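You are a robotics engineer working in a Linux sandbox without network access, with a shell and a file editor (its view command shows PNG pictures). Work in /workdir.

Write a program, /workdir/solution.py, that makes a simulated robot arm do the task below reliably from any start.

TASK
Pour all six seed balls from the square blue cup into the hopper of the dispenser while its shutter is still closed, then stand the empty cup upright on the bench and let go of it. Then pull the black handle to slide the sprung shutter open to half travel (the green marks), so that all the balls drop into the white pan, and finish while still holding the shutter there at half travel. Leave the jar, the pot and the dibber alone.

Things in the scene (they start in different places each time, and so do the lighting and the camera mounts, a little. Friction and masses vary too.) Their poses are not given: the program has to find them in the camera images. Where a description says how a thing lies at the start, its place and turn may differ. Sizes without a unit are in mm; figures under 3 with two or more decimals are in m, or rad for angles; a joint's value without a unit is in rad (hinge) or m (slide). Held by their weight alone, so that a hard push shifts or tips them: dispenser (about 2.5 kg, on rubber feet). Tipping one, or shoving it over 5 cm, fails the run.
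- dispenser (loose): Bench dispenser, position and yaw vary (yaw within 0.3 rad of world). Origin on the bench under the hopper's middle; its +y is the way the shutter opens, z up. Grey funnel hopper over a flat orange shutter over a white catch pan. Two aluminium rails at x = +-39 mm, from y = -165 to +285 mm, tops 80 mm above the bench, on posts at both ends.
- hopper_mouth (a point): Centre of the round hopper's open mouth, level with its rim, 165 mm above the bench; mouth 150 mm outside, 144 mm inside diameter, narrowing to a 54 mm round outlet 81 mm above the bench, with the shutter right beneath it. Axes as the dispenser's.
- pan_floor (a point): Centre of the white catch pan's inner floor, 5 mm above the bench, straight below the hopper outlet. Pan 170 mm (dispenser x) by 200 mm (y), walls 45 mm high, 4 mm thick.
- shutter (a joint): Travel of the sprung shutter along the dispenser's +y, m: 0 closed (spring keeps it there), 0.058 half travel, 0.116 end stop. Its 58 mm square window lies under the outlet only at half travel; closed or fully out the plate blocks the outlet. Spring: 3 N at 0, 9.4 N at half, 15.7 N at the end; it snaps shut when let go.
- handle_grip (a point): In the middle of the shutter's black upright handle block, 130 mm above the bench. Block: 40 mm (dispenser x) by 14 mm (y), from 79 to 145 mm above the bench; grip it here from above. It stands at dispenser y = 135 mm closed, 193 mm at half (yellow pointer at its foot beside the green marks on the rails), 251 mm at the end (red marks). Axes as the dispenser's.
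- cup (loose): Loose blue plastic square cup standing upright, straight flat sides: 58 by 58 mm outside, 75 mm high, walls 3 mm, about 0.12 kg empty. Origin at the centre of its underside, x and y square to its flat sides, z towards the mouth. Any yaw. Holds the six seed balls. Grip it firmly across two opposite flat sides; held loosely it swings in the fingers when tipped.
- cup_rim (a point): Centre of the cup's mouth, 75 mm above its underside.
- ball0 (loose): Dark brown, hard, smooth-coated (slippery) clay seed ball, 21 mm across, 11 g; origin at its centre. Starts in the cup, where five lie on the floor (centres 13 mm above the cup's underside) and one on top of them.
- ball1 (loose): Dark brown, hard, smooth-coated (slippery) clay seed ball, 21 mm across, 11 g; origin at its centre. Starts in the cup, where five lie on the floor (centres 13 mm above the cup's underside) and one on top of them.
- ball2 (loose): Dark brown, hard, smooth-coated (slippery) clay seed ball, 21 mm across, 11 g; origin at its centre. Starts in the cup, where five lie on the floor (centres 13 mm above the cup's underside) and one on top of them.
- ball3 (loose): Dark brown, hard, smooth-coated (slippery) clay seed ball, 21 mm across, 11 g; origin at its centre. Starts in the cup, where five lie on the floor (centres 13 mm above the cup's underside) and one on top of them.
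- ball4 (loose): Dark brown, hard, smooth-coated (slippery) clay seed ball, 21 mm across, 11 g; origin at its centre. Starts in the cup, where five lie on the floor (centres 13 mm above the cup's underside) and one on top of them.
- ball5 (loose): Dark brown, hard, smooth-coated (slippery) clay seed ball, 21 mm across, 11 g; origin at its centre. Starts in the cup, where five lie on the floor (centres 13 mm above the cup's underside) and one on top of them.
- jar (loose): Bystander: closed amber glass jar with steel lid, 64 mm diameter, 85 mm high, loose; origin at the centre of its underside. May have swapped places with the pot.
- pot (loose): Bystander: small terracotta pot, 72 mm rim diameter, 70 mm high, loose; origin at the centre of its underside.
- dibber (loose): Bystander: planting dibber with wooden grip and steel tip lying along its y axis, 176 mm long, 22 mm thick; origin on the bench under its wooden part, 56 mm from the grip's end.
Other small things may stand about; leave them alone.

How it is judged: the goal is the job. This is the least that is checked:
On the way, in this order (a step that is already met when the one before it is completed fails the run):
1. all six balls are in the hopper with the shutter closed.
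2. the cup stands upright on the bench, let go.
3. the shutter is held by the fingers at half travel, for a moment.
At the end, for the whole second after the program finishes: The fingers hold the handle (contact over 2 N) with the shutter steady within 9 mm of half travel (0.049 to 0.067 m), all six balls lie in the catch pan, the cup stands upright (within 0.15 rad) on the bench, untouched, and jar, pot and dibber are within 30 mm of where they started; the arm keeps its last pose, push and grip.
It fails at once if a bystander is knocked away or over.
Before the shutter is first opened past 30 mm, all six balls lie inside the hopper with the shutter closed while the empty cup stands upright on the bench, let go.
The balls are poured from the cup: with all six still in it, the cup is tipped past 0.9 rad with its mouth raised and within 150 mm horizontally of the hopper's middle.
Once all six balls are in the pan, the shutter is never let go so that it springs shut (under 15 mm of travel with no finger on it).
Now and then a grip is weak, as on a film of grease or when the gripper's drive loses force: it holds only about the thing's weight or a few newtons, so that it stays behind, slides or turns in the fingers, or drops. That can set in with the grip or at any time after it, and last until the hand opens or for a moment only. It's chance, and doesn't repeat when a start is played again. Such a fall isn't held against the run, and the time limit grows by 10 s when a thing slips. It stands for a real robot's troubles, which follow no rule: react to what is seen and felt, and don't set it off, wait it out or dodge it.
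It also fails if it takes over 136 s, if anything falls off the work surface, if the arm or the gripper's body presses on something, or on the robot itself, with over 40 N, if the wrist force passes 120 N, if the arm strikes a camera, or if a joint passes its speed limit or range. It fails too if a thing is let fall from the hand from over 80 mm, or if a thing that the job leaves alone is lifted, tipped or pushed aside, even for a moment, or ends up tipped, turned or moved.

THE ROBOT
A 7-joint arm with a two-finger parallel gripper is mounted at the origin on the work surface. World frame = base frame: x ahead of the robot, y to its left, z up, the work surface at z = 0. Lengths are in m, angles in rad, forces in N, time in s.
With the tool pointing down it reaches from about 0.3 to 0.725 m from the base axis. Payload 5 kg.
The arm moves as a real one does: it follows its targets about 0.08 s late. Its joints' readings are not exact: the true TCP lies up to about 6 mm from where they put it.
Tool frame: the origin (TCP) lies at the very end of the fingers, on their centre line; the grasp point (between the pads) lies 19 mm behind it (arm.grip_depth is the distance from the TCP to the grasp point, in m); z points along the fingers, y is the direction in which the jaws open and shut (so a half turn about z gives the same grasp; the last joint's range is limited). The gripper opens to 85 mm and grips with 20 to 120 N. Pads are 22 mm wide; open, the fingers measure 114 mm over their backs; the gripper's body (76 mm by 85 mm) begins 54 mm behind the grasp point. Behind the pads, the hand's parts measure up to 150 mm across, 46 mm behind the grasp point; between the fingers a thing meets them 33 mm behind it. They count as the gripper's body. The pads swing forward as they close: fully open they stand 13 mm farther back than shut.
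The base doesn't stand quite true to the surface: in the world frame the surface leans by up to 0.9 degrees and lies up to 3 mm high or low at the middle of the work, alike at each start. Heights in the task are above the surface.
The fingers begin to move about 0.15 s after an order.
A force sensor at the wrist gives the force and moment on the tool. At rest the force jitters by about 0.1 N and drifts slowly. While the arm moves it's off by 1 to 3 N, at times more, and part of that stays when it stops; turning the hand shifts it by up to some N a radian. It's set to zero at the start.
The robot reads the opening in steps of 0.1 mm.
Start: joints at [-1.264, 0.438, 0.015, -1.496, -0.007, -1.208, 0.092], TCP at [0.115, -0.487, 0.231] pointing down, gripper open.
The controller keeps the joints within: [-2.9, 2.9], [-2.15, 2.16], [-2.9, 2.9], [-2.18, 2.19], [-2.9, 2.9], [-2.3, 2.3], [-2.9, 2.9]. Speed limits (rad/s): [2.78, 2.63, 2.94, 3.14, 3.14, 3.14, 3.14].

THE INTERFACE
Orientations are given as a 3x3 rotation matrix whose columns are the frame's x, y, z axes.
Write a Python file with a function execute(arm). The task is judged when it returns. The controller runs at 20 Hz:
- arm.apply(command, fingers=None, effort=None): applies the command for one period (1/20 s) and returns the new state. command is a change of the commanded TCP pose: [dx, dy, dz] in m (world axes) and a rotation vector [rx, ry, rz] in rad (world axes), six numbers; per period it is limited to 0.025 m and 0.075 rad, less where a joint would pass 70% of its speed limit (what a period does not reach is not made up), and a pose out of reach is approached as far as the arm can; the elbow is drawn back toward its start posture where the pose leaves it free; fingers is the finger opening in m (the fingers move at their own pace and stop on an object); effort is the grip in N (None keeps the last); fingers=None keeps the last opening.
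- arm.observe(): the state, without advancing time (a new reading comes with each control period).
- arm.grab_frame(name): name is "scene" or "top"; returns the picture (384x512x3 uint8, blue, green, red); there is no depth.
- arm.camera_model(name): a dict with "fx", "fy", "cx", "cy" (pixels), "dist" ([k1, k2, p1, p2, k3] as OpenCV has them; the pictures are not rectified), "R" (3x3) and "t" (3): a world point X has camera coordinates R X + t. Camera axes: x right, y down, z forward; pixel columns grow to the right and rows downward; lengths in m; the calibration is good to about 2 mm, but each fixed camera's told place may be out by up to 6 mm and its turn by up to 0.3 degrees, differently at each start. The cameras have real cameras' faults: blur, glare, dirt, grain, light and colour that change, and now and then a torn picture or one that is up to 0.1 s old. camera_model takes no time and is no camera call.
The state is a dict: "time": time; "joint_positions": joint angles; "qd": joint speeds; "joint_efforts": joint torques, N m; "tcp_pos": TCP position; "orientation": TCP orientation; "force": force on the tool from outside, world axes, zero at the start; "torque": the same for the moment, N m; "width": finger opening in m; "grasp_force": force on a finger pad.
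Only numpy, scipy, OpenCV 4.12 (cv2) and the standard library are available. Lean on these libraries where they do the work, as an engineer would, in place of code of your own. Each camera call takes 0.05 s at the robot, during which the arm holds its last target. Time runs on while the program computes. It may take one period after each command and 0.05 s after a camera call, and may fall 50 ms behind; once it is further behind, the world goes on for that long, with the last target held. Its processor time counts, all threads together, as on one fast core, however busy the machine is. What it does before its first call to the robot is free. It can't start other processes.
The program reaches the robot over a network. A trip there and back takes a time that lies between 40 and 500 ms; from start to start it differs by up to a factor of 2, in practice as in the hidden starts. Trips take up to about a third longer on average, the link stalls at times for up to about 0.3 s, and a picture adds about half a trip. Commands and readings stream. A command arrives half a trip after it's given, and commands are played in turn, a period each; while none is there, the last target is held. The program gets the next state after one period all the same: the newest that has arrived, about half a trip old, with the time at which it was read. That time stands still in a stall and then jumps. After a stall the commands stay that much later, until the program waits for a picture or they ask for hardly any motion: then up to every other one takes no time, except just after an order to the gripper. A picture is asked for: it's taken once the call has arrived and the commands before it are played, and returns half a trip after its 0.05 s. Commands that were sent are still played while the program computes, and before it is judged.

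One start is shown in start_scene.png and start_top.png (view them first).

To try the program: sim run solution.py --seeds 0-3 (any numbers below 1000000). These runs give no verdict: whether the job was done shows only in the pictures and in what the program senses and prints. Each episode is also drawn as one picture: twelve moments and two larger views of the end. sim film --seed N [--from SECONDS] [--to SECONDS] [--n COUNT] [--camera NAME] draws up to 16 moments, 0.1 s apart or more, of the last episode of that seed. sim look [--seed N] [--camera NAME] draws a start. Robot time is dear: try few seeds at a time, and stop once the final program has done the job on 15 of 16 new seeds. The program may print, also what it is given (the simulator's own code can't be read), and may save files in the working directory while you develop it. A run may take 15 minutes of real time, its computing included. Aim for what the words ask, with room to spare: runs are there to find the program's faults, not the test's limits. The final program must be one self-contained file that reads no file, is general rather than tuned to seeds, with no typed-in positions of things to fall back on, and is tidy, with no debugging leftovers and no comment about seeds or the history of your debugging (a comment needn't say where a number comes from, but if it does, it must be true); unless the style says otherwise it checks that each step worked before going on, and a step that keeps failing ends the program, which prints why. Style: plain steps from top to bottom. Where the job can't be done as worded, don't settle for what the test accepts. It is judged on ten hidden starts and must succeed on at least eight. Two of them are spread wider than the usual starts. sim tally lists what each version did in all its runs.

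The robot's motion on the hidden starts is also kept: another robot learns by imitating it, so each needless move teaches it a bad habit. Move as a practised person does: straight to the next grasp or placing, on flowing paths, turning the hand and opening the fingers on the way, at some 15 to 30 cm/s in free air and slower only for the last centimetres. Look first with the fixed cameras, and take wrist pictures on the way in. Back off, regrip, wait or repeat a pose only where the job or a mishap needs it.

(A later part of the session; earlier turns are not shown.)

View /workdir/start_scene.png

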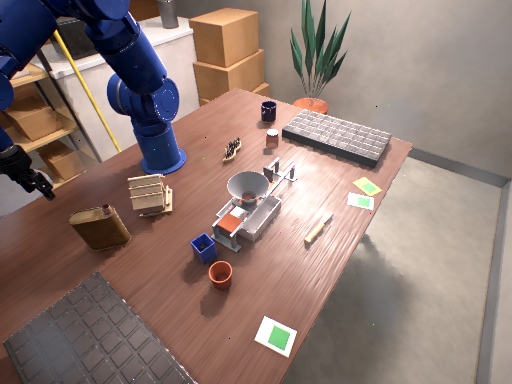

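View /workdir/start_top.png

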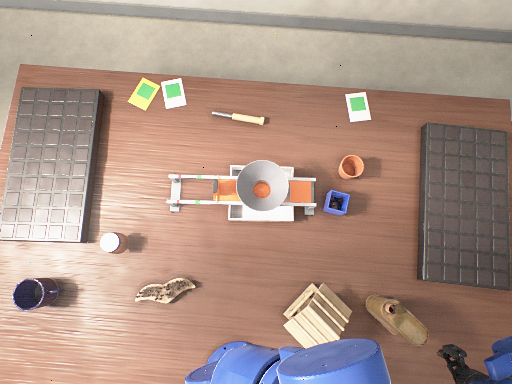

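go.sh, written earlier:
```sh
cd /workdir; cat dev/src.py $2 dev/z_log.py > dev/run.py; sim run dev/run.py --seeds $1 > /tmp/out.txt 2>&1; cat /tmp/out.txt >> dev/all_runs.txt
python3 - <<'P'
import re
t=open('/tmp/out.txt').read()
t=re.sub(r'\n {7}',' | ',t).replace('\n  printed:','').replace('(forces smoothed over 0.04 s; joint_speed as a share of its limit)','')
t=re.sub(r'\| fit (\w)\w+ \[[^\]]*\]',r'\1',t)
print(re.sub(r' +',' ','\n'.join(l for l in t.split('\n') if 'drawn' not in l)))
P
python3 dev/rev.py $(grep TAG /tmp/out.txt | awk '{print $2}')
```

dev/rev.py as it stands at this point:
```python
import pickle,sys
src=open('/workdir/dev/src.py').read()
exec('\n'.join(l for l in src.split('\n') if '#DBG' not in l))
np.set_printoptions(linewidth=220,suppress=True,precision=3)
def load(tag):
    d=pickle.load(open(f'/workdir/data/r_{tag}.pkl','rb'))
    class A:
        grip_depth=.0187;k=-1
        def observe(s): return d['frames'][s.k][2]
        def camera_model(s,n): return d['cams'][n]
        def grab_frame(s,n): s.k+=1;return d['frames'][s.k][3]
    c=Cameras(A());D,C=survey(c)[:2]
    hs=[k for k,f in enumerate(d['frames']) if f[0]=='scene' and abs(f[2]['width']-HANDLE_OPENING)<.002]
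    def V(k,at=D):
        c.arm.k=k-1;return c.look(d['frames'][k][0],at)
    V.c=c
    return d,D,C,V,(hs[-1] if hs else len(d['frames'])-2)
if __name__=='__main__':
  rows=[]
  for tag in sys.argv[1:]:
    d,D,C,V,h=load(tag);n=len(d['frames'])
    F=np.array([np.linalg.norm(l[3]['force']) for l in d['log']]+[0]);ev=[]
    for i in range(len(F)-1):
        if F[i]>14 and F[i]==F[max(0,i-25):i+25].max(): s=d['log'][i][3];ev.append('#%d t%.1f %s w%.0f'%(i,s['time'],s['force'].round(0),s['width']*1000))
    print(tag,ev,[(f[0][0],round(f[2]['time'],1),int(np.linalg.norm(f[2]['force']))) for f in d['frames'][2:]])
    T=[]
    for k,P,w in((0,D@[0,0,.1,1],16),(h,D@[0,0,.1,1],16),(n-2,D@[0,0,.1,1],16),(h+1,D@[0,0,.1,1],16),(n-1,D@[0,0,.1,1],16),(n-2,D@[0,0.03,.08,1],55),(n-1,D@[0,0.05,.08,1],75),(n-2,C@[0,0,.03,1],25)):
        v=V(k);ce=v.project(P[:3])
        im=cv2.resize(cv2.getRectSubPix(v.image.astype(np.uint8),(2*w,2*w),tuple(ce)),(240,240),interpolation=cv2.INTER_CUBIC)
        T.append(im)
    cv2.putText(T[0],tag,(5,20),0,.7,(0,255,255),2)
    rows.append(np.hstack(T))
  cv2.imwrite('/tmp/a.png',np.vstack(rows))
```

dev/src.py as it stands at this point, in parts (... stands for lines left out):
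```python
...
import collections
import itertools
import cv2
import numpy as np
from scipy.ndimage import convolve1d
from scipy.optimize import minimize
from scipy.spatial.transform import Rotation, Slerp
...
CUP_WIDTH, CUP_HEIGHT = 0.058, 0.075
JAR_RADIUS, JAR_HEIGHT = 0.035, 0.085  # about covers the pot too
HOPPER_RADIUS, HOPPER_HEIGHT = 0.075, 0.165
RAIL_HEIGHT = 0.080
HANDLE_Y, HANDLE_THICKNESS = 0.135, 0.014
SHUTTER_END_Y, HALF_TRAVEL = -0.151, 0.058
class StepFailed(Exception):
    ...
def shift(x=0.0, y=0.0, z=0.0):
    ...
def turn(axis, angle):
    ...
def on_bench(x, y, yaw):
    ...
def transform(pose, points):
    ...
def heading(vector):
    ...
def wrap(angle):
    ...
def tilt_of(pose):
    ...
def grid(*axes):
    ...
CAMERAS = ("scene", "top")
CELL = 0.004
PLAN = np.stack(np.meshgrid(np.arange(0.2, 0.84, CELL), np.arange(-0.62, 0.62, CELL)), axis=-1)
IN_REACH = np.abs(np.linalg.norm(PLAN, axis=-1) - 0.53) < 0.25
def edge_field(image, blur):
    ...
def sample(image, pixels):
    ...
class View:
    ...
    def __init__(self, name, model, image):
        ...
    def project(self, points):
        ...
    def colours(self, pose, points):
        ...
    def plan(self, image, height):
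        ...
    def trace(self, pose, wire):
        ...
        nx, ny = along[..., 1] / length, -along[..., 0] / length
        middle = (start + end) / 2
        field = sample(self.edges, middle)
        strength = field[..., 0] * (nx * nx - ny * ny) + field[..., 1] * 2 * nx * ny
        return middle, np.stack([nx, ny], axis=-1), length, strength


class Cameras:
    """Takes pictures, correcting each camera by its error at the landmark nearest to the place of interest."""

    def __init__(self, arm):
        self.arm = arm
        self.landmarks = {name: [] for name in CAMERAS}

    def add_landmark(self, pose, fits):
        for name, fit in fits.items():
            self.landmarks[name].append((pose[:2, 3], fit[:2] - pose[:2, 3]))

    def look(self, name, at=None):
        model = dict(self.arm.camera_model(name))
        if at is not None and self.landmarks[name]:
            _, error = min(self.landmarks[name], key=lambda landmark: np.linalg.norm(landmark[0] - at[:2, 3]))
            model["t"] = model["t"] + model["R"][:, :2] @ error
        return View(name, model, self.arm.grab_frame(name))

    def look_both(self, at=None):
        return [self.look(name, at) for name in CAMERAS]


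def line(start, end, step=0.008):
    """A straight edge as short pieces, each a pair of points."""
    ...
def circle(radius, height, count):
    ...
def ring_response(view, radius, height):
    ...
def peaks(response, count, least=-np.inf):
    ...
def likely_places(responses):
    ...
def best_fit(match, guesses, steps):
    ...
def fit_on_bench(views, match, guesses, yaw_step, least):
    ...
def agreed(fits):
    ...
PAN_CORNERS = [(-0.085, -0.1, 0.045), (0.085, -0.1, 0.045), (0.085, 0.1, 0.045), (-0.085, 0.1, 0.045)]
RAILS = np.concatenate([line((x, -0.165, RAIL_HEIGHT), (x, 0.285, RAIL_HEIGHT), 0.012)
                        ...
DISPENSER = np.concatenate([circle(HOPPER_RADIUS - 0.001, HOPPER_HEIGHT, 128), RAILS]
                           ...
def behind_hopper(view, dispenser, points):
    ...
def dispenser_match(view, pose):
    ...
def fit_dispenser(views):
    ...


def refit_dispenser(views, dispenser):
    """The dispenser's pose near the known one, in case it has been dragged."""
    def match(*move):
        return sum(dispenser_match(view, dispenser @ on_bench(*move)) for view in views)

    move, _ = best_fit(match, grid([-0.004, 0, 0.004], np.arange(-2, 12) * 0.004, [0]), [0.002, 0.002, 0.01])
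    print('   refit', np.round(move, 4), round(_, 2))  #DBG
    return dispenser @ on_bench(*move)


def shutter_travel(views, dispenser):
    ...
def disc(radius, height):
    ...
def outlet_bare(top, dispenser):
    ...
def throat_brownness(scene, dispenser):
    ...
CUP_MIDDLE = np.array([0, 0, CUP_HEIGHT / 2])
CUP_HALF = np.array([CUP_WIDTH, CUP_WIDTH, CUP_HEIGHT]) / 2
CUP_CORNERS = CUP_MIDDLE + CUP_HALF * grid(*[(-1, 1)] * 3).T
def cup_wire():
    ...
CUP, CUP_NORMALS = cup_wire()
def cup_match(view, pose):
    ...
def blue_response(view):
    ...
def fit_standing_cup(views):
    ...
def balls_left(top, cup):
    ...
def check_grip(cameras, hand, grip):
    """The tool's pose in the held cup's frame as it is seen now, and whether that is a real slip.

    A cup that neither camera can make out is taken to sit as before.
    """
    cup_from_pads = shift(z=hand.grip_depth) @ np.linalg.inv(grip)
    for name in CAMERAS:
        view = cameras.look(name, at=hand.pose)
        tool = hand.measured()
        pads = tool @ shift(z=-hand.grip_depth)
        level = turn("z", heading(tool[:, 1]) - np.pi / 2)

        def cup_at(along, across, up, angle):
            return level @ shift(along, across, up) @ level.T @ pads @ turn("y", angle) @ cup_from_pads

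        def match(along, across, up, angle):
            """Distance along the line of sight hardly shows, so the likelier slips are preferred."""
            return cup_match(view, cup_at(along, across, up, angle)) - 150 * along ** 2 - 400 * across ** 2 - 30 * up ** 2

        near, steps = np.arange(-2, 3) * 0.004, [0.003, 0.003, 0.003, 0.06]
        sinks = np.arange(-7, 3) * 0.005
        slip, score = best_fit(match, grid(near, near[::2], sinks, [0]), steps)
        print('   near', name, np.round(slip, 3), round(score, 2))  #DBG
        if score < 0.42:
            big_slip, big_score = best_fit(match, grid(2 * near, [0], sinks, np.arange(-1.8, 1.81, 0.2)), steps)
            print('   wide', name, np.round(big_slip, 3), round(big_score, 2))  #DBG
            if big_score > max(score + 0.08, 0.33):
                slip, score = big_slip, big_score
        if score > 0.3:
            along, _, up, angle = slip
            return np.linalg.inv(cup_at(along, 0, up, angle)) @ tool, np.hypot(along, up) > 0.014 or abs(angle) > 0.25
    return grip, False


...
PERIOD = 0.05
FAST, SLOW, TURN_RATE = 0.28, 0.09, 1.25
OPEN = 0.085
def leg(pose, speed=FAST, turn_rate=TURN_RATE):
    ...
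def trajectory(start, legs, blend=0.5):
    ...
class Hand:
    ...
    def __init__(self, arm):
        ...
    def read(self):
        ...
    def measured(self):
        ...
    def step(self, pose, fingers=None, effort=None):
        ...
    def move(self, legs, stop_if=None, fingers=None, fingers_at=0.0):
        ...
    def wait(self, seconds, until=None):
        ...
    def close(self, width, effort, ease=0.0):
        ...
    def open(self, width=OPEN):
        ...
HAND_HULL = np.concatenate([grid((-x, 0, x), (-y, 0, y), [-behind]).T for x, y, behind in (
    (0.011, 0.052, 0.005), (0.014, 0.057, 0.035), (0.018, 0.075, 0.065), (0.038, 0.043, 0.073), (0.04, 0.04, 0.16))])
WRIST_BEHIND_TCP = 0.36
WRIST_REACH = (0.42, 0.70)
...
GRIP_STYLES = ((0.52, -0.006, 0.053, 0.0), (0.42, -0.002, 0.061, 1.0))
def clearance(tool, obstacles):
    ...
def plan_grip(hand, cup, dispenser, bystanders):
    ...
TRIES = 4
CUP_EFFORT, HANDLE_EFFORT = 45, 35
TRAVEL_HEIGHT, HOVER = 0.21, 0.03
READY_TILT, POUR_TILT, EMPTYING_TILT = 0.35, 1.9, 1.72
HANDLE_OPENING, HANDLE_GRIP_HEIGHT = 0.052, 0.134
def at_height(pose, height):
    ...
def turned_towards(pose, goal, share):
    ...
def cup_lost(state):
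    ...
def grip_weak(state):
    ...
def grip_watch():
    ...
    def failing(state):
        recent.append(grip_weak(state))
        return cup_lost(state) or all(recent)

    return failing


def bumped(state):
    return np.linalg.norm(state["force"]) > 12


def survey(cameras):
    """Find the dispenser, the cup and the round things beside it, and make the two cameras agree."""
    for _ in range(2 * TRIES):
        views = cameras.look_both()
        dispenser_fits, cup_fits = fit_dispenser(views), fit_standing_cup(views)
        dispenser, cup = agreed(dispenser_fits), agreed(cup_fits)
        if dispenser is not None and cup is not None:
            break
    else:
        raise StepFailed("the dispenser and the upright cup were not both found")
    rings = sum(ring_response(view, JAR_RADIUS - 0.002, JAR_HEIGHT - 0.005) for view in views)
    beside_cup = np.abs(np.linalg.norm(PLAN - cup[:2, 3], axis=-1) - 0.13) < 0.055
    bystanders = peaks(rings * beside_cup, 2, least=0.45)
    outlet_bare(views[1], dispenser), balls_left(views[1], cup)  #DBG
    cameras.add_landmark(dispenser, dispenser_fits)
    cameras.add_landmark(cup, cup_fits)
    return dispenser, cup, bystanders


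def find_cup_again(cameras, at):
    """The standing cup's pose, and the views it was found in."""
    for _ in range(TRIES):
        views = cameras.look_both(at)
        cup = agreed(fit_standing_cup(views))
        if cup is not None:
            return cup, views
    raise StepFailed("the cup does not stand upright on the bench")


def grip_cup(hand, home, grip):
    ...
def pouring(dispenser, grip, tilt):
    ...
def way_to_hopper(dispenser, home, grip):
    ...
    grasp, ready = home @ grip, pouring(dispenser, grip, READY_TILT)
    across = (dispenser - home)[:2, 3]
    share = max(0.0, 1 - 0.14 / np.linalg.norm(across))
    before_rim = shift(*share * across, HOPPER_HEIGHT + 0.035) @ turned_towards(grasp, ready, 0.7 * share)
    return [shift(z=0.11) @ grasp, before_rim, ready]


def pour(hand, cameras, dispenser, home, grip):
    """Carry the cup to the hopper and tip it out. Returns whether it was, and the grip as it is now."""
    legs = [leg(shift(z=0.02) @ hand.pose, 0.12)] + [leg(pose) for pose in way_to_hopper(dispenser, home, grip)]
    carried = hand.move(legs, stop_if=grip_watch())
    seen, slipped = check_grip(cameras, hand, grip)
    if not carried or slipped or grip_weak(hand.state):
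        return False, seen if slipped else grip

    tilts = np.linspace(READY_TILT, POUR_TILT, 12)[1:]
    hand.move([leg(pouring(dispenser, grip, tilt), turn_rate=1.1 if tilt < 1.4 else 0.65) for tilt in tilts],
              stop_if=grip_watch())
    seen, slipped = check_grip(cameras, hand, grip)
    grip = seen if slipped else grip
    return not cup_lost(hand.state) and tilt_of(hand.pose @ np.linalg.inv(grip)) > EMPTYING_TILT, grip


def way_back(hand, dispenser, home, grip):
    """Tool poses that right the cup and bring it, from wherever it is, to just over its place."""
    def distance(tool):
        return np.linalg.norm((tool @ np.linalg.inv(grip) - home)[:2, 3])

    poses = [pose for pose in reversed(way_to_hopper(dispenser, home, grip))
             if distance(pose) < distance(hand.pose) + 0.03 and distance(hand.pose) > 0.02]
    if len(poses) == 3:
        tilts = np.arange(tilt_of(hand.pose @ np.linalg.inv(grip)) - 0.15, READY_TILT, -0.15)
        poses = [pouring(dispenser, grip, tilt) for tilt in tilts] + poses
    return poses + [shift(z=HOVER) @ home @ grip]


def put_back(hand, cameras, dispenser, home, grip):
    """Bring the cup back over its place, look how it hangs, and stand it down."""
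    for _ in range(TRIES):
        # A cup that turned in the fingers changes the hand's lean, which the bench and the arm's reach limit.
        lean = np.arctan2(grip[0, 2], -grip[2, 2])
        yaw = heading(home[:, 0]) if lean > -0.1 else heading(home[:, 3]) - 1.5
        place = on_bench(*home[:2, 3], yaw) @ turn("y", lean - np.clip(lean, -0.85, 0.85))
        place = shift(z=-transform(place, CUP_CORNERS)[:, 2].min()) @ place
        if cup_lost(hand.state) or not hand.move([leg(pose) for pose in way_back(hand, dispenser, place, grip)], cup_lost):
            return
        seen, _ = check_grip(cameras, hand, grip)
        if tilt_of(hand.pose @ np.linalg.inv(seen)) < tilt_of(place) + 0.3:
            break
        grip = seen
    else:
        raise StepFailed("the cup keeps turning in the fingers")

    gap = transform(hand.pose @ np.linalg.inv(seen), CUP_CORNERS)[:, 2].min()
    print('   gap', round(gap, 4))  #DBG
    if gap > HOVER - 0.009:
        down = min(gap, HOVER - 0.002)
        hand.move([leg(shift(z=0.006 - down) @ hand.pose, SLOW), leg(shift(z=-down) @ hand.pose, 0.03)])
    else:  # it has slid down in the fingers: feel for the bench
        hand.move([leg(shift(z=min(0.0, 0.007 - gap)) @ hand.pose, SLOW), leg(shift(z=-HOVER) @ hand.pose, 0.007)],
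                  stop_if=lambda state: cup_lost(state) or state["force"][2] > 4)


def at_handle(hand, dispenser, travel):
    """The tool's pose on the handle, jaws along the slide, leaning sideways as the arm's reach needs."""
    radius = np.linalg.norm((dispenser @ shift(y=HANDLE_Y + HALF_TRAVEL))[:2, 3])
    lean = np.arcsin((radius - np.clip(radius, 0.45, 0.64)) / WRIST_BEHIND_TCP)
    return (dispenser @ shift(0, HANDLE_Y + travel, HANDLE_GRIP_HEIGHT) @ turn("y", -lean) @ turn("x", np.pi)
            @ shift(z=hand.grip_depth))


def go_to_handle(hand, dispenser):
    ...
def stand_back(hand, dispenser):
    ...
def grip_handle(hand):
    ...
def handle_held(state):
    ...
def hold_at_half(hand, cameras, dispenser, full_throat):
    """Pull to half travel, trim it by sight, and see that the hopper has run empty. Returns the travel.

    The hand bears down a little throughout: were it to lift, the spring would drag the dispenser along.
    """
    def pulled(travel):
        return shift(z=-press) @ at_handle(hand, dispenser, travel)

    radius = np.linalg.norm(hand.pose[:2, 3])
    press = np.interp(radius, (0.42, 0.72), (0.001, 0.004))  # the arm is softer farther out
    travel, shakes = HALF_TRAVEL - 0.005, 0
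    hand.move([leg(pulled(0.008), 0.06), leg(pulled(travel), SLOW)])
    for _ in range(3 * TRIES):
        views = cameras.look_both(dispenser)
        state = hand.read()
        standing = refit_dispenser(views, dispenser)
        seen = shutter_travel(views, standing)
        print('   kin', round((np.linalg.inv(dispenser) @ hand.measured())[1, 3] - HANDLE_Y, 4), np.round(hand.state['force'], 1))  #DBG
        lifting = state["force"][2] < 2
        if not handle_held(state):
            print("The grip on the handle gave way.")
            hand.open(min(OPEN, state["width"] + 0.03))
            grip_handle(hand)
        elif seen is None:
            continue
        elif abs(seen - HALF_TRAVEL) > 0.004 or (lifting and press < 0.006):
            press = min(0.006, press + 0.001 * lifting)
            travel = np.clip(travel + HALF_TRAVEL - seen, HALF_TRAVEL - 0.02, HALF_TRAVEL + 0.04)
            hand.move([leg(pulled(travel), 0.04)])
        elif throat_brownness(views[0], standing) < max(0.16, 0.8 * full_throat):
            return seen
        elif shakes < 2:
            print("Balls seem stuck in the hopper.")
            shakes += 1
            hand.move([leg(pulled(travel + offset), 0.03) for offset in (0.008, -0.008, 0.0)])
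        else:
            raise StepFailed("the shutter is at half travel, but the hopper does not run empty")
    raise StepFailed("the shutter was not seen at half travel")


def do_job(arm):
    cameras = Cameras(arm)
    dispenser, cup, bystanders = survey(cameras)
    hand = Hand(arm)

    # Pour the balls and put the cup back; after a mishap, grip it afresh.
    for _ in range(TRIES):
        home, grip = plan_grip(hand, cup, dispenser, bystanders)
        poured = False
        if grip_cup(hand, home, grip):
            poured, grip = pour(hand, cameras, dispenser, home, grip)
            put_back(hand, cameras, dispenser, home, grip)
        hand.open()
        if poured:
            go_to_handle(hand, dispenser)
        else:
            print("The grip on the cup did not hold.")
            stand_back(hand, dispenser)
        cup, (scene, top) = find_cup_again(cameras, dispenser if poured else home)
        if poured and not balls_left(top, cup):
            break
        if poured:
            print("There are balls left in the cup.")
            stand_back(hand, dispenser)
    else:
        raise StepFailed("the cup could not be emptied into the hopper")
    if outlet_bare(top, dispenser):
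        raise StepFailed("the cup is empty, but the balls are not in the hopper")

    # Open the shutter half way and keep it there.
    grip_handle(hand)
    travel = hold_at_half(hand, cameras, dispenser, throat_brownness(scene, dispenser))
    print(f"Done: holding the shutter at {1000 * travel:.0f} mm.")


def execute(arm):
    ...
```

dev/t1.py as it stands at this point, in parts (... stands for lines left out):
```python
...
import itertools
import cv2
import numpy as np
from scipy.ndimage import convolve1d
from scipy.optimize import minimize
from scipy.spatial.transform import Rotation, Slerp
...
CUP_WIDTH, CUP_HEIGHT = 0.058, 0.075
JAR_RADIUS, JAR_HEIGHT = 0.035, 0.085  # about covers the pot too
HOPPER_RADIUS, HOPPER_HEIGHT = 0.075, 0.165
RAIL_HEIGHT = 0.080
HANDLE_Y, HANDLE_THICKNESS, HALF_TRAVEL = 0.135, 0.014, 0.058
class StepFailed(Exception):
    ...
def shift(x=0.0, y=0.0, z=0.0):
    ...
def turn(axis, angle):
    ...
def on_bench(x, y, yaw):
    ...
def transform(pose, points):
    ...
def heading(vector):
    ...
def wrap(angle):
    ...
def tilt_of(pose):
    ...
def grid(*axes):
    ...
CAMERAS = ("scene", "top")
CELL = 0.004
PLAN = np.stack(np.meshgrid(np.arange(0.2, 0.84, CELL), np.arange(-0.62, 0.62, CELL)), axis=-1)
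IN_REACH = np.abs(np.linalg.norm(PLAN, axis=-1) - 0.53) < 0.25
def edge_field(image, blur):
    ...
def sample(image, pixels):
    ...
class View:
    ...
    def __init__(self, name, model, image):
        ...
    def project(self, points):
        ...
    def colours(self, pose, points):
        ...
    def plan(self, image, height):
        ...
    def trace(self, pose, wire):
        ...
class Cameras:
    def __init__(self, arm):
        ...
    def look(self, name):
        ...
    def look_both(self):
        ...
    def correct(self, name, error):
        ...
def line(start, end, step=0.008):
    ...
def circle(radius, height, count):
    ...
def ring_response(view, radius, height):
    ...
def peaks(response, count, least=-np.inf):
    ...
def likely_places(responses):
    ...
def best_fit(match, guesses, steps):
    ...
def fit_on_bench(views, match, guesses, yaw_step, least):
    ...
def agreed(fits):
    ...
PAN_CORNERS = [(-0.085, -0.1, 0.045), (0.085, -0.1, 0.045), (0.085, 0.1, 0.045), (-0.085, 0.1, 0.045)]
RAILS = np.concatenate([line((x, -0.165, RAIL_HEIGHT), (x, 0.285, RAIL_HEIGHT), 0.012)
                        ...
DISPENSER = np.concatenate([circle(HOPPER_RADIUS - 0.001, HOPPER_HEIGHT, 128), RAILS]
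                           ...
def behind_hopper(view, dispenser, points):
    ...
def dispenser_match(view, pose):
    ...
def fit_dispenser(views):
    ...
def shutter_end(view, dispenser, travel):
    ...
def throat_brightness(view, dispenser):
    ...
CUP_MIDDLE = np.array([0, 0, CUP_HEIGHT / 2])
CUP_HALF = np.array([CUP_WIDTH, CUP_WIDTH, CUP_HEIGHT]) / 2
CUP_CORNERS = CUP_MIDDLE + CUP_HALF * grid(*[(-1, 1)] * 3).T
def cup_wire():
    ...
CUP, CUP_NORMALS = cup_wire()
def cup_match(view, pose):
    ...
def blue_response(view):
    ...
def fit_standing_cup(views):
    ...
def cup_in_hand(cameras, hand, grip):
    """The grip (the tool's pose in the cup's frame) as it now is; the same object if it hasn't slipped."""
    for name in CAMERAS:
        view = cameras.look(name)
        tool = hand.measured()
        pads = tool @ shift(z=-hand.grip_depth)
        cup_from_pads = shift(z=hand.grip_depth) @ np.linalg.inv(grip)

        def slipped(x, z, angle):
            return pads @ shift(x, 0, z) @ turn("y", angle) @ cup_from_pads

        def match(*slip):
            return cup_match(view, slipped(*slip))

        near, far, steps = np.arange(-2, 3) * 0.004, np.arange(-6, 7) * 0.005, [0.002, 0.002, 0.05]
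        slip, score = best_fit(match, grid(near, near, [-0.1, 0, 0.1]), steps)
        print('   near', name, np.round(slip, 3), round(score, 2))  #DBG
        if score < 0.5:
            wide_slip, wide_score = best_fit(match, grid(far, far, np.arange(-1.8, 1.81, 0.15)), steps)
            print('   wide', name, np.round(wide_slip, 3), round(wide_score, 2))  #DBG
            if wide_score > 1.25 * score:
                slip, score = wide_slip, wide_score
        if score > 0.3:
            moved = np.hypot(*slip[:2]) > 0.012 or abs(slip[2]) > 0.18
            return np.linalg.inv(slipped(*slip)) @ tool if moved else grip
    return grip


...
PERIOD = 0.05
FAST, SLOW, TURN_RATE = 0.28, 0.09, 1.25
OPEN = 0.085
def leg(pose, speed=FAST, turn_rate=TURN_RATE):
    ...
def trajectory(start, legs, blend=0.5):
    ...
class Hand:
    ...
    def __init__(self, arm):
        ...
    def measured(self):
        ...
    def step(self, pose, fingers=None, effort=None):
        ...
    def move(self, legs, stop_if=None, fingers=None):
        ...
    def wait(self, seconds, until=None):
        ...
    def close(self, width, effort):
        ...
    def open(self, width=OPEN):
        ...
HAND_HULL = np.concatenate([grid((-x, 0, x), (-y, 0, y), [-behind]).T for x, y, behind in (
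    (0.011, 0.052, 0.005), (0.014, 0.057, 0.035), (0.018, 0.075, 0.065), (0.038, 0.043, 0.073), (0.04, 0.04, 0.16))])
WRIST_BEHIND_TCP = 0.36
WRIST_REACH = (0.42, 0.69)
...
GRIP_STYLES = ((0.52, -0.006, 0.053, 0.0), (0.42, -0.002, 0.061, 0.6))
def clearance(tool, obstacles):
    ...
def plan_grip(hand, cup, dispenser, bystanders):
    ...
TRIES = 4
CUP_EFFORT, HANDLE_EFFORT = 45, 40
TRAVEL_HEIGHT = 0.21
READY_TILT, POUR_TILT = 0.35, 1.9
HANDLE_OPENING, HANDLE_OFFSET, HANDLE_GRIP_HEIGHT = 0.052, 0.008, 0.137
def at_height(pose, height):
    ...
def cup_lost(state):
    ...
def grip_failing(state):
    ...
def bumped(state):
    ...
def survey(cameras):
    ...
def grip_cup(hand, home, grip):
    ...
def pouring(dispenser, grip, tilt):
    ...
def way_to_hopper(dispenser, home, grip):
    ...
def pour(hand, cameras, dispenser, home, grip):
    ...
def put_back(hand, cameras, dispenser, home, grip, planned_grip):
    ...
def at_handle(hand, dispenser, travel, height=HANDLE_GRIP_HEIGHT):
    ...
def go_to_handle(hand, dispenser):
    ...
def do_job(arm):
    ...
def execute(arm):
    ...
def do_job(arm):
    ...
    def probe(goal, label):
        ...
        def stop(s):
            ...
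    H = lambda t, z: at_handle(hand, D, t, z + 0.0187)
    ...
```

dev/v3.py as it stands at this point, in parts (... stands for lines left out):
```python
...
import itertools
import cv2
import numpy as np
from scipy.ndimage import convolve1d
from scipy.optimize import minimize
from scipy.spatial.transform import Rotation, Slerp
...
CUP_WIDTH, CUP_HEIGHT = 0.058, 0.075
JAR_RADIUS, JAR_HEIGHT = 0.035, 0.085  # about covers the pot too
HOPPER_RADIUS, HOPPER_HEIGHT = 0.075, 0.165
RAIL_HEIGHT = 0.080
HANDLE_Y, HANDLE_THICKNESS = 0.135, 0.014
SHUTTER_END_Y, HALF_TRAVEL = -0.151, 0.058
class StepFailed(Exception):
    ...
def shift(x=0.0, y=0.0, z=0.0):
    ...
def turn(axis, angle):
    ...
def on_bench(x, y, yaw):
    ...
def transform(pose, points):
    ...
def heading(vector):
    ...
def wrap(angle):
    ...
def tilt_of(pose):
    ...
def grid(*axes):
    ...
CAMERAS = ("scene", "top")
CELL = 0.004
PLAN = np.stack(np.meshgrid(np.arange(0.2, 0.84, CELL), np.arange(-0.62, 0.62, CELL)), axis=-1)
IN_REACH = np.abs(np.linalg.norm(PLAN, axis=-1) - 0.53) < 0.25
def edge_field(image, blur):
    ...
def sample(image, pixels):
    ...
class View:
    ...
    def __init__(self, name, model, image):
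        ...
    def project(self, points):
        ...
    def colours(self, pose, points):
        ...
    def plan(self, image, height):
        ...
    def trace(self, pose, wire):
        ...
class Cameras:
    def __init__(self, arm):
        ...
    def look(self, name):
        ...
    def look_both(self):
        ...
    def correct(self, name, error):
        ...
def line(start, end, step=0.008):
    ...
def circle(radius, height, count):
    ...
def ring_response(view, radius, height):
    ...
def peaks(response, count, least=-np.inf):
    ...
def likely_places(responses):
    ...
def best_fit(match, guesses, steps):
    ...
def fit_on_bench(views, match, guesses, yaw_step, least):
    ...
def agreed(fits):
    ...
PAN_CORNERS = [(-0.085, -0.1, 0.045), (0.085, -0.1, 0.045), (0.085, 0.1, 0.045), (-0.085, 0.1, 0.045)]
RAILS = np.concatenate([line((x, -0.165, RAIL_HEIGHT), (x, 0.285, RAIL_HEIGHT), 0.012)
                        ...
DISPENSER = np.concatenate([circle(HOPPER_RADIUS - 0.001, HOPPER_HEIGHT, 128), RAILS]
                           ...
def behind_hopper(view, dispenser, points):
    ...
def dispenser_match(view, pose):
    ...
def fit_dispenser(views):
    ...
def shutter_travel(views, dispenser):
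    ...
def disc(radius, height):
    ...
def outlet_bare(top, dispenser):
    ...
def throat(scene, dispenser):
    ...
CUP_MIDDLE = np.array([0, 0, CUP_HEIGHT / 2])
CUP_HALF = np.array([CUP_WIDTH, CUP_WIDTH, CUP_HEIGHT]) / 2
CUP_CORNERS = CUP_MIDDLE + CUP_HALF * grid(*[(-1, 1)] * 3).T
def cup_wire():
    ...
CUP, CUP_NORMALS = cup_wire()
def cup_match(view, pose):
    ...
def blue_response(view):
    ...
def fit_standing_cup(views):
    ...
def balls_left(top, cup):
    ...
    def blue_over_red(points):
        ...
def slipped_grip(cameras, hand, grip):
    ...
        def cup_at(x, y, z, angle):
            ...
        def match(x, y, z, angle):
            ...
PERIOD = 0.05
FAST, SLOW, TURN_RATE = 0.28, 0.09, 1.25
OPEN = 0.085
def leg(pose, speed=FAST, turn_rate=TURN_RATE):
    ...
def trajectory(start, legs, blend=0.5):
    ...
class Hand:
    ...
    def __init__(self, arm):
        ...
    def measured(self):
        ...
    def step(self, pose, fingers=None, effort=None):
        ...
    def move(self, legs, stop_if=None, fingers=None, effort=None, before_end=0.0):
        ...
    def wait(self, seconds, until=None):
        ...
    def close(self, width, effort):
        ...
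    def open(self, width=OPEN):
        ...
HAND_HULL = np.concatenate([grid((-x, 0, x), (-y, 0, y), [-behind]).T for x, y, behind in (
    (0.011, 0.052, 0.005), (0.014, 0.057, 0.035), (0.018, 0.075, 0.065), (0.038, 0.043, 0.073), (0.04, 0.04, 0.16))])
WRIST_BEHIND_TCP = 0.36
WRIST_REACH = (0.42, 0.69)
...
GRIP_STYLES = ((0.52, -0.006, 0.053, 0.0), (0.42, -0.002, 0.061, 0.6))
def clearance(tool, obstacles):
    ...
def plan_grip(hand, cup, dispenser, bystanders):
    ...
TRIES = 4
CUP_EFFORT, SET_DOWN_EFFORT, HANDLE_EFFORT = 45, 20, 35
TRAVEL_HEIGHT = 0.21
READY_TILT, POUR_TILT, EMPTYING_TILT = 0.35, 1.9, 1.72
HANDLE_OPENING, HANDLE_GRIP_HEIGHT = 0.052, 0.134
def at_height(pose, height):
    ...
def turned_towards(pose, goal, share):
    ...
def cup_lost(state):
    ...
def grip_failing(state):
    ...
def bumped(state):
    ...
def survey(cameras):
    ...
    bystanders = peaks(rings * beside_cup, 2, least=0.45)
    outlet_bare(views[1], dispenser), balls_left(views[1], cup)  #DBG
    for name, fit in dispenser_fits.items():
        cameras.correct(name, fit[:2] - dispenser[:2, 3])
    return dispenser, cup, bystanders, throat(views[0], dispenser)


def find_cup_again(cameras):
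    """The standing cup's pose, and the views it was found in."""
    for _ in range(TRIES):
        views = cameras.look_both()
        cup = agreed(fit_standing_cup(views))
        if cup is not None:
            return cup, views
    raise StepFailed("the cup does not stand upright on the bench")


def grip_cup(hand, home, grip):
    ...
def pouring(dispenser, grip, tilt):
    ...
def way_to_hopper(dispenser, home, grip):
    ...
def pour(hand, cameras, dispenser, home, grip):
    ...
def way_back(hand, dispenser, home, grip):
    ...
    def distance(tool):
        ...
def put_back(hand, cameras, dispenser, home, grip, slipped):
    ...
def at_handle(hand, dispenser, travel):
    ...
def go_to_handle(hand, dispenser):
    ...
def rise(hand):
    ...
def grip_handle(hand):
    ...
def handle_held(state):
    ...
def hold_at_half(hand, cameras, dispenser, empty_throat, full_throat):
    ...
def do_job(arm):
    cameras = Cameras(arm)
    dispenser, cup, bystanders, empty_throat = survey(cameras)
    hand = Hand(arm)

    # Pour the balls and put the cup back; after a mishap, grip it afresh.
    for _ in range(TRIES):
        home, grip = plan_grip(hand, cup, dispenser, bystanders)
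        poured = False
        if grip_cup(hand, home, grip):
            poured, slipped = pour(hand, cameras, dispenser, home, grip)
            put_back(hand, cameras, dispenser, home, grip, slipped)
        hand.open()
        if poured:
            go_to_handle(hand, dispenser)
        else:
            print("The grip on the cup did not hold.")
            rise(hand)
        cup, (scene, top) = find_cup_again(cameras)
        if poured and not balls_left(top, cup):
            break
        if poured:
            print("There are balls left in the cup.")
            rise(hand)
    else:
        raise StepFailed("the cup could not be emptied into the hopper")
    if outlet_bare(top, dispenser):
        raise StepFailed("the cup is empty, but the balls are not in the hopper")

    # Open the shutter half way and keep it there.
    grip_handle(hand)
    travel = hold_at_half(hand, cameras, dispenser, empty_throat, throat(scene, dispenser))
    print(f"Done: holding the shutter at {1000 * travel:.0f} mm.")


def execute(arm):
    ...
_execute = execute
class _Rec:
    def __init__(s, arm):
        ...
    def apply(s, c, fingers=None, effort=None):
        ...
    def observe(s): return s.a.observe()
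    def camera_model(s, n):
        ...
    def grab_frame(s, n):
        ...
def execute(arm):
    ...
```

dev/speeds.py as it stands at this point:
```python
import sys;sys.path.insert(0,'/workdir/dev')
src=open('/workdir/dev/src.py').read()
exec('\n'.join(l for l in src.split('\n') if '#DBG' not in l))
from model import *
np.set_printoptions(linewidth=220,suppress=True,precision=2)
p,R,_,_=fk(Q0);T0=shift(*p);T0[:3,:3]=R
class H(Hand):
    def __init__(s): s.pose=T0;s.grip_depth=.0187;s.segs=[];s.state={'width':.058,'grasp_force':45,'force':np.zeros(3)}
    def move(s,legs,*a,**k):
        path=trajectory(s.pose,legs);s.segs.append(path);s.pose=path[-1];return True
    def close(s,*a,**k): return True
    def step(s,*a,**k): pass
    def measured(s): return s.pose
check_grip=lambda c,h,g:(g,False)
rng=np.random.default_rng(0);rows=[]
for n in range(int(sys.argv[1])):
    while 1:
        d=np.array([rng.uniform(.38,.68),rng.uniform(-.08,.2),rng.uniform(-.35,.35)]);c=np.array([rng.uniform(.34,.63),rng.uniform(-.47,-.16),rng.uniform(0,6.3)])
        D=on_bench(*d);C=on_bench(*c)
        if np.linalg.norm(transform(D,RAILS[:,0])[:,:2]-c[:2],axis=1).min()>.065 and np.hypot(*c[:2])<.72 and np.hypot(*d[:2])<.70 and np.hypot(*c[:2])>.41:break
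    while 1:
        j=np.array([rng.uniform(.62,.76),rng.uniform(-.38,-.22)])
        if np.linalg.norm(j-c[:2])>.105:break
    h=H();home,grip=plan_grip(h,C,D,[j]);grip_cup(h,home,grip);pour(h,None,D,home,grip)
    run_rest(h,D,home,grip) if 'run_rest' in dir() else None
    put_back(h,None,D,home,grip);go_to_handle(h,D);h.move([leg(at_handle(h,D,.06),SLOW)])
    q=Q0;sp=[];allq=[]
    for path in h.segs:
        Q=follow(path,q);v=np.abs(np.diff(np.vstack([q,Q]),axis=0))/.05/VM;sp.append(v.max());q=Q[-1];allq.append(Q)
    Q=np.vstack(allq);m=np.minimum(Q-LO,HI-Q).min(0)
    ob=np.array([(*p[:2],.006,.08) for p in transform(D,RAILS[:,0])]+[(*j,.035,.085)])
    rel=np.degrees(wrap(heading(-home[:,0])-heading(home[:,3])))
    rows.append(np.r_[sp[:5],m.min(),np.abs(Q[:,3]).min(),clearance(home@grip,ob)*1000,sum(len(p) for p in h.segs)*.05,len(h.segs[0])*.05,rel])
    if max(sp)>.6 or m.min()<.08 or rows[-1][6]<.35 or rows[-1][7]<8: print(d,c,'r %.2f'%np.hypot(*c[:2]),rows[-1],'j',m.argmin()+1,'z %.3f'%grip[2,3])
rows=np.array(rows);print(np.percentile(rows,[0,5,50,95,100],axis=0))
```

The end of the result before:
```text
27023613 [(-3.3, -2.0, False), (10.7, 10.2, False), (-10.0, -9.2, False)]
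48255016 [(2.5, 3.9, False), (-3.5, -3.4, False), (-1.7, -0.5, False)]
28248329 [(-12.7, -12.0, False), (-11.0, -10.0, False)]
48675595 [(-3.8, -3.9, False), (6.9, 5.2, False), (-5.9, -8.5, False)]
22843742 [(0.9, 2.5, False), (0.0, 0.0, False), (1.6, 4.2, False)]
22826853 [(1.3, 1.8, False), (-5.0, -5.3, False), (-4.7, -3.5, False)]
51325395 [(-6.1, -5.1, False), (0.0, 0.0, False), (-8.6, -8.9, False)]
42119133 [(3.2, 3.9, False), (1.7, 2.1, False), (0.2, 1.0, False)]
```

```bash
cd /workdir; python3 - <<'E'
s=open('dev/src.py').read()
def cut(a,b,new):
    global s
    i=s.index(a);j=s.index(b,i) if b else len(s);s=s[:i]+new+s[j:]
def rep(a,b):
    global s
    assert s.count(a)==1,a
    s=s.replace(a,b)
cut('class Cameras','def line(','''class Cameras:
    def __init__(self, arm):
        self.arm = arm
        self.models = {name: dict(arm.camera_model(name)) for name in CAMERAS}

    def look(self, name):
        return View(name, self.models[name], self.arm.grab_frame(name))

    def look_both(self):
        return [self.look(name) for name in CAMERAS]

    def correct(self, name, error):
        """Take out the horizontal error with which a camera places things."""
        model = self.models[name]
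        model["t"] = model["t"] + model["R"][:, :2] @ error


''')
rep("cameras.look(name, at=hand.pose)","cameras.look(name)")
rep('''    cameras.add_landmark(dispenser, dispenser_fits)
    cameras.add_landmark(cup, cup_fits)
''','''    for name in dispenser_fits.keys() & cup_fits.keys():
        cameras.correct(name, (dispenser_fits[name][:2] - dispenser[:2, 3] + cup_fits[name][:2] - cup[:2, 3]) / 2)
''')
rep("def find_cup_again(cameras, at):","def find_cup_again(cameras):")
rep("look_both(at)","look_both()");rep("look_both(dispenser)","look_both()");rep("find_cup_again(cameras, dispenser if poured else home)","find_cup_again(cameras)")
rep("np.hypot(along, up) > 0.014 or abs(angle) > 0.25","np.hypot(along, up) > 0.018 or abs(angle) > 0.3")
rep("grid([-0.004, 0, 0.004], np.arange(-2, 12) * 0.004, [0])","grid([-0.004, 0, 0.004], np.arange(-2, 12) * 0.004, [0])")
cut('def pour(hand','def way_back','''def pour(hand, cameras, dispenser, home, grip):
    """Carry the cup to the hopper and tip it out.

    Returns whether it was tipped far enough, and the new grip if it slipped (else None).
    """
    legs = [leg(shift(z=0.02) @ hand.pose, 0.12)] + [leg(pose) for pose in way_to_hopper(dispenser, home, grip)]
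    carried = hand.move(legs, stop_if=grip_watch())
    seen, slipped = check_grip(cameras, hand, grip)
    if not carried or slipped or grip_weak(hand.state):
        return False, seen

    tilts = np.linspace(READY_TILT, POUR_TILT, 12)[1:]
    hand.move([leg(pouring(dispenser, grip, tilt), turn_rate=1.1 if tilt < 1.4 else 0.65) for tilt in tilts],
              stop_if=grip_watch())
    seen, slipped = check_grip(cameras, hand, grip)
    tilt = tilt_of(hand.pose @ np.linalg.inv(seen if slipped else grip))
    return tilt > EMPTYING_TILT and not cup_lost(hand.state), seen if slipped else None


''')
rep('''def put_back(hand, cameras, dispenser, home, grip):
    """Bring the cup back over its place, look how it hangs, and stand it down."""
    for _ in range(TRIES):
''','''def put_back(hand, cameras, dispenser, home, grip, slipped_grip):
    """Bring the cup back over its place, look how it hangs, and stand it down."""
    for _ in range(TRIES):
        grip = grip if slipped_grip is None else slipped_grip
''')
rep("        grip = seen\n    else:","        slipped_grip = seen\n    else:")
cut('''    if gap > HOVER - 0.009:''','def at_handle','''
    def lowered(depth):
        return shift(z=-depth) @ hand.pose

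    if slipped_grip is None and gap > HOVER - 0.01:
        hand.move([leg(lowered(HOVER - 0.008), SLOW), leg(lowered(HOVER - 0.002), 0.025)], stop_if=touching)
    else:  # the arm is stiff and its readings come late, so an unsure height is felt for very slowly
        hand.move([leg(lowered(np.clip(gap, 0.008, HOVER) - 0.008), SLOW), leg(lowered(HOVER + 0.02), 0.007)],
                  stop_if=lambda state: touching(state) or cup_lost(state))


''')
rep('def bumped(state):','def touching(state):\n    return state["force"][2] > 6\n\n\ndef bumped(state):')
rep('''poured, grip = pour(hand, cameras, dispenser, home, grip)
            put_back(hand, cameras, dispenser, home, grip)''','''poured, slipped_grip = pour(hand, cameras, dispenser, home, grip)
            put_back(hand, cameras, dispenser, home, grip, slipped_grip)''')
open('dev/src.py','w').write(s)
t=open('dev/rev.py').read()
t=t.replace("c.look(d['frames'][k][0],at)","c.look(d['frames'][k][0])")
open('dev/rev.py','w').write(t)
t=open('dev/speeds.py').read()
t=t.replace("put_back(h,None,D,home,grip)","put_back(h,None,D,home,grip,None)")
open('dev/speeds.py','w').write(t)
E
cat > dev/fault.py <<'E'

# dev-only: emulate mishaps by overriding the finger orders; which one depends on the camera tag
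_job = do_job
def do_job(arm):
    tag = '%08d' % (abs(arm.camera_model('top')['t'][0]) * 1e9 % 1e8)
    kind = {'28248329': 'behind', '38384749': 'turn', '29894399': 'handle', '37281502': 'slide'}.get(tag)
    print('FAULT', kind)
    real = arm.apply; st = dict(n=None, done=False, closes=0, z=0.0)
    def apply(c, fingers=None, effort=None):
        s = arm.observe()
        if fingers == 0.0 and effort == (HANDLE_EFFORT if kind == 'handle' else CUP_EFFORT) and not st['done'] and st['n'] is None: st['armed'] = True
        if st.get('armed') and st['n'] is None:
            st['z'] += c[2]; st['d'] = st.get('d', 0) + np.linalg.norm(c[:2])
            go = {'behind': st['z'] > 0.003, 'slide': st['z'] > 0.06, 'handle': st['d'] > 0.045,
                  'turn': s['tcp_pos'][2] > 0.15 and s['orientation'][2, 2] > -0.995 and st['d'] > 0.3 and np.linalg.norm(c[3:]) > 0.05}[kind]
            if go: st['n'] = 0
        if st['n'] is not None and not st['done']:
            w, n = {'behind': (0.064, 14), 'slide': (0.0585, 2), 'handle': (0.07, 1000), 'turn': (0.0574, 14)}[kind]
            if st['n'] == 0: fingers = w
            elif fingers is not None: st['done'] = True
            elif st['n'] == n: fingers = 0.0; st['done'] = True
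            st['n'] += 1
        return real(c, fingers, effort)
    arm.apply = apply
    _job(arm)
E
time bash dev/go.sh 6,8,10,12 dev/fault.py
```

View /tmp/a.png

```text
seed 6: ran (37.78 s, 0.49 s of it while the program computed)
 peaks : {'wrist_N': 47.96, 'joint_speed': 0.51}
 FAULT behind s 0.45 t 0.53 s 0.58 t 0.7 | outlet orange 1.0 | cup brown 0.33 blue 104 min -24 | grip: lean rel 87 clear 0.334 cost 0.28 z 0.037 | near scene [-0.006 0. 0. 0.159] 0.04 | wide scene [-0.003 -0.002 0.002 -1.131] 0.11 | near top [-0.01 0.003 -0.015 -0.107] 0.06 | wide top [-0.005 0.003 -0.007 -0.365] 0.11
 The grip on the cup did not hold. s 0.58 t 0.67 | grip: lean rel 87 clear 0.334 cost 0.31 z 0.037 | near scene [ 0.003 0.003 0.002 -0.121] 0.43 | near scene [-0.001 0.002 0. 0.006] 0.36 | wide scene [ 0.002 0.001 0.002 -0.656] 0.38 | near scene [-0.006 0.001 -0. 0.025] 0.42 | gap 0.0291 s 0.61 t 0.68 | cup brown 0.0 blue 130 min 49 | outlet orange 0.12 | throat 0.16 | refit [ 0.0005 -0.0007 0.0005] 0.87 | shutter scene 0.059 0.2 | shutter top 0.064 0.24 | kin 0.0565 [-22.3 -8.5 34.2] | throat 0.04
 Done: holding the shutter at 62 mm.
 TAG 28248329
seed 8: ran (28.79 s, 0.28 s of it while the program computed)
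 peaks : {'wrist_N': 50.9, 'joint_speed': 0.45}
 FAULT turn s 0.47 t 0.54 s 0.72 t 0.59 | outlet orange 0.95 | cup brown 0.24 blue 60 min -35 | grip: lean rel 115 clear 0.225 cost 0.21 z 0.037 | near scene [ 0.003 -0. -0.005 0.05 ] 0.59 | near scene [ 0.003 -0.001 -0.009 -0.015] 0.42 | near scene [-0.001 0.002 -0.007 0.01 ] 0.51 | gap 0.0228 s 0.71 t 0.6 | cup brown 0.0 blue 88 min 41 | outlet orange 0.12 | throat 0.11 | refit [0.001 0.0014 0.0029] 0.9 | shutter scene 0.0475 0.13 | shutter top 0.054 0.11 | kin 0.0518 [-18.3 -11.3 42. ] | refit [0.0011 0.0013 0.0018] 0.89 | shutter scene 0.055 0.11 | shutter top 0.058 0.24 | kin 0.059 [-17.2 -11.6 40.9] | throat -0.01
 Done: holding the shutter at 57 mm.
 TAG 38384749
seed 10: ran (31.92 s, 0.34 s of it while the program computed)
 peaks : {'wrist_N': 51.71, 'joint_speed': 0.52}
 FAULT handle s 0.42 t 0.46 s 0.69 t 0.65 | outlet orange 0.98 | cup brown 0.44 blue 79 min -22 | grip: lean rel 73 clear 0.252 cost 0.53 z 0.037 | near scene [ 0.002 0.001 0.004 -0.076] 0.48 | near scene [ 0.002 0. -0.001 0.015] 0.41 | wide scene [ 0.002 0. -0.001 0.015] 0.41 | near scene [-0.004 0.002 0.001 0.014] 0.45 | gap 0.0304 s 0.71 t 0.74 | cup brown 0.0 blue 147 min 93 | outlet orange 0.05 | throat 0.07 | refit [-0.0002 -0.001 -0.0026] 0.92 | shutter scene 0.05 0.26 | shutter top 0.034 0.11 | kin 0.0544 [ 0.8 -7.7 -6.6]
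 The grip on the handle gave way. | refit [-0.0004 -0.001 -0.0032] 0.9 | shutter scene 0.0615 0.27 | shutter top 0.064 0.27 | kin 0.054 [-6.2 -9.2 12.2] | refit [-0.0003 -0.0008 -0.0034] 0.9 | shutter scene 0.0565 0.28 | shutter top 0.059 0.26 | kin 0.0489 [-7.1 -8.7 10.2] | throat 0.08
 Done: holding the shutter at 58 mm.
 TAG 29894399
seed 12: ran (39.45 s, 0.53 s of it while the program computed)
 peaks : {'wrist_N': 60.71, 'joint_speed': 0.49}
 FAULT slide s 0.46 t 0.55 s 0.79 t 0.52 | outlet orange 1.0 | cup brown 0.5 blue 85 min -21 | grip: lean rel 106 clear 0.147 cost 0.04 z 0.037 | near scene [0.004 0. 0.014 0.053] 0.04 | wide scene [-3.000e-03 0.000e+00 -1.000e-03 -1.429e+00] 0.07 | near top [ 0.001 0. -0.015 0.042] 0.02 | wide top [-6.000e-03 -1.000e-03 1.100e-02 1.394e+00] 0.04
 The grip on the cup did not hold. s 0.79 t 0.51 | grip: lean rel 111 clear 0.113 cost 0.14 z 0.037 | near scene [ 0. -0.001 -0.004 0.059] 0.66 | near scene [ 0.001 -0.003 -0.007 -0.022] 0.42 | wide scene [ 0.002 -0.003 -0.007 -0.017] 0.42 | near scene [-0. -0. -0.003 0.036] 0.67 | gap 0.0261 s 0.8 t 0.57 | cup brown 0.0 blue 127 min 57 | outlet orange 0.15 | throat 0.09 | refit [0.0004 0.0001 0.0012] 0.92 | shutter scene 0.0555 0.19 | shutter top 0.0605 0.14 | kin 0.0538 [-24.6 -5.1 41.3] | throat 0.03
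 Done: holding the shutter at 58 mm.
 TAG 37281502
4 run

28248329 ['#570 t35.0 [-22.  -6.  39.] w13'] [('s', 6.3, 1), ('t', 6.8, 1), ('s', 9.5, 1), ('t', 10.1, 1), ('s', 17.7, 2), ('s', 20.7, 0), ('s', 25.9, 2), ('s', 32.7, 1), ('t', 33.2, 1), ('s', 35.8, 41), ('t', 36.3, 41)]
38384749 ['#414 t24.4 [-21.  -9.  45.] w13'] [('s', 8.4, 1), ('s', 11.3, 3), ('s', 16.0, 1), ('s', 22.3, 2), ('t', 22.7, 3), ('s', 25.2, 47), ('t', 25.6, 47), ('s', 26.9, 45), ('t', 27.3, 45)]
29894399 ['#422 t25.2 [-28.  -3.  43.] w13'] [('s', 8.6, 1), ('s', 11.5, 0), ('s', 16.4, 1), ('s', 22.9, 1), ('t', 23.4, 1), ('s', 26.0, 9), ('t', 26.6, 10), ('s', 28.2, 16), ('t', 28.7, 16), ('s', 29.9, 15), ('t', 30.4, 15)]
37281502 ['#557 t36.3 [-31.   0.  42.] w13'] [('s', 7.6, 0), ('t', 8.3, 0), ('s', 11.3, 0), ('t', 12.0, 0), ('s', 19.2, 1), ('s', 22.3, 1), ('s', 27.0, 1), ('s', 33.4, 0), ('t', 34.1, 0), ('s', 37.2, 48), ('t', 37.9, 48)]

real	1m17.286s
user	0m2.578s
sys	0m0.188s
```

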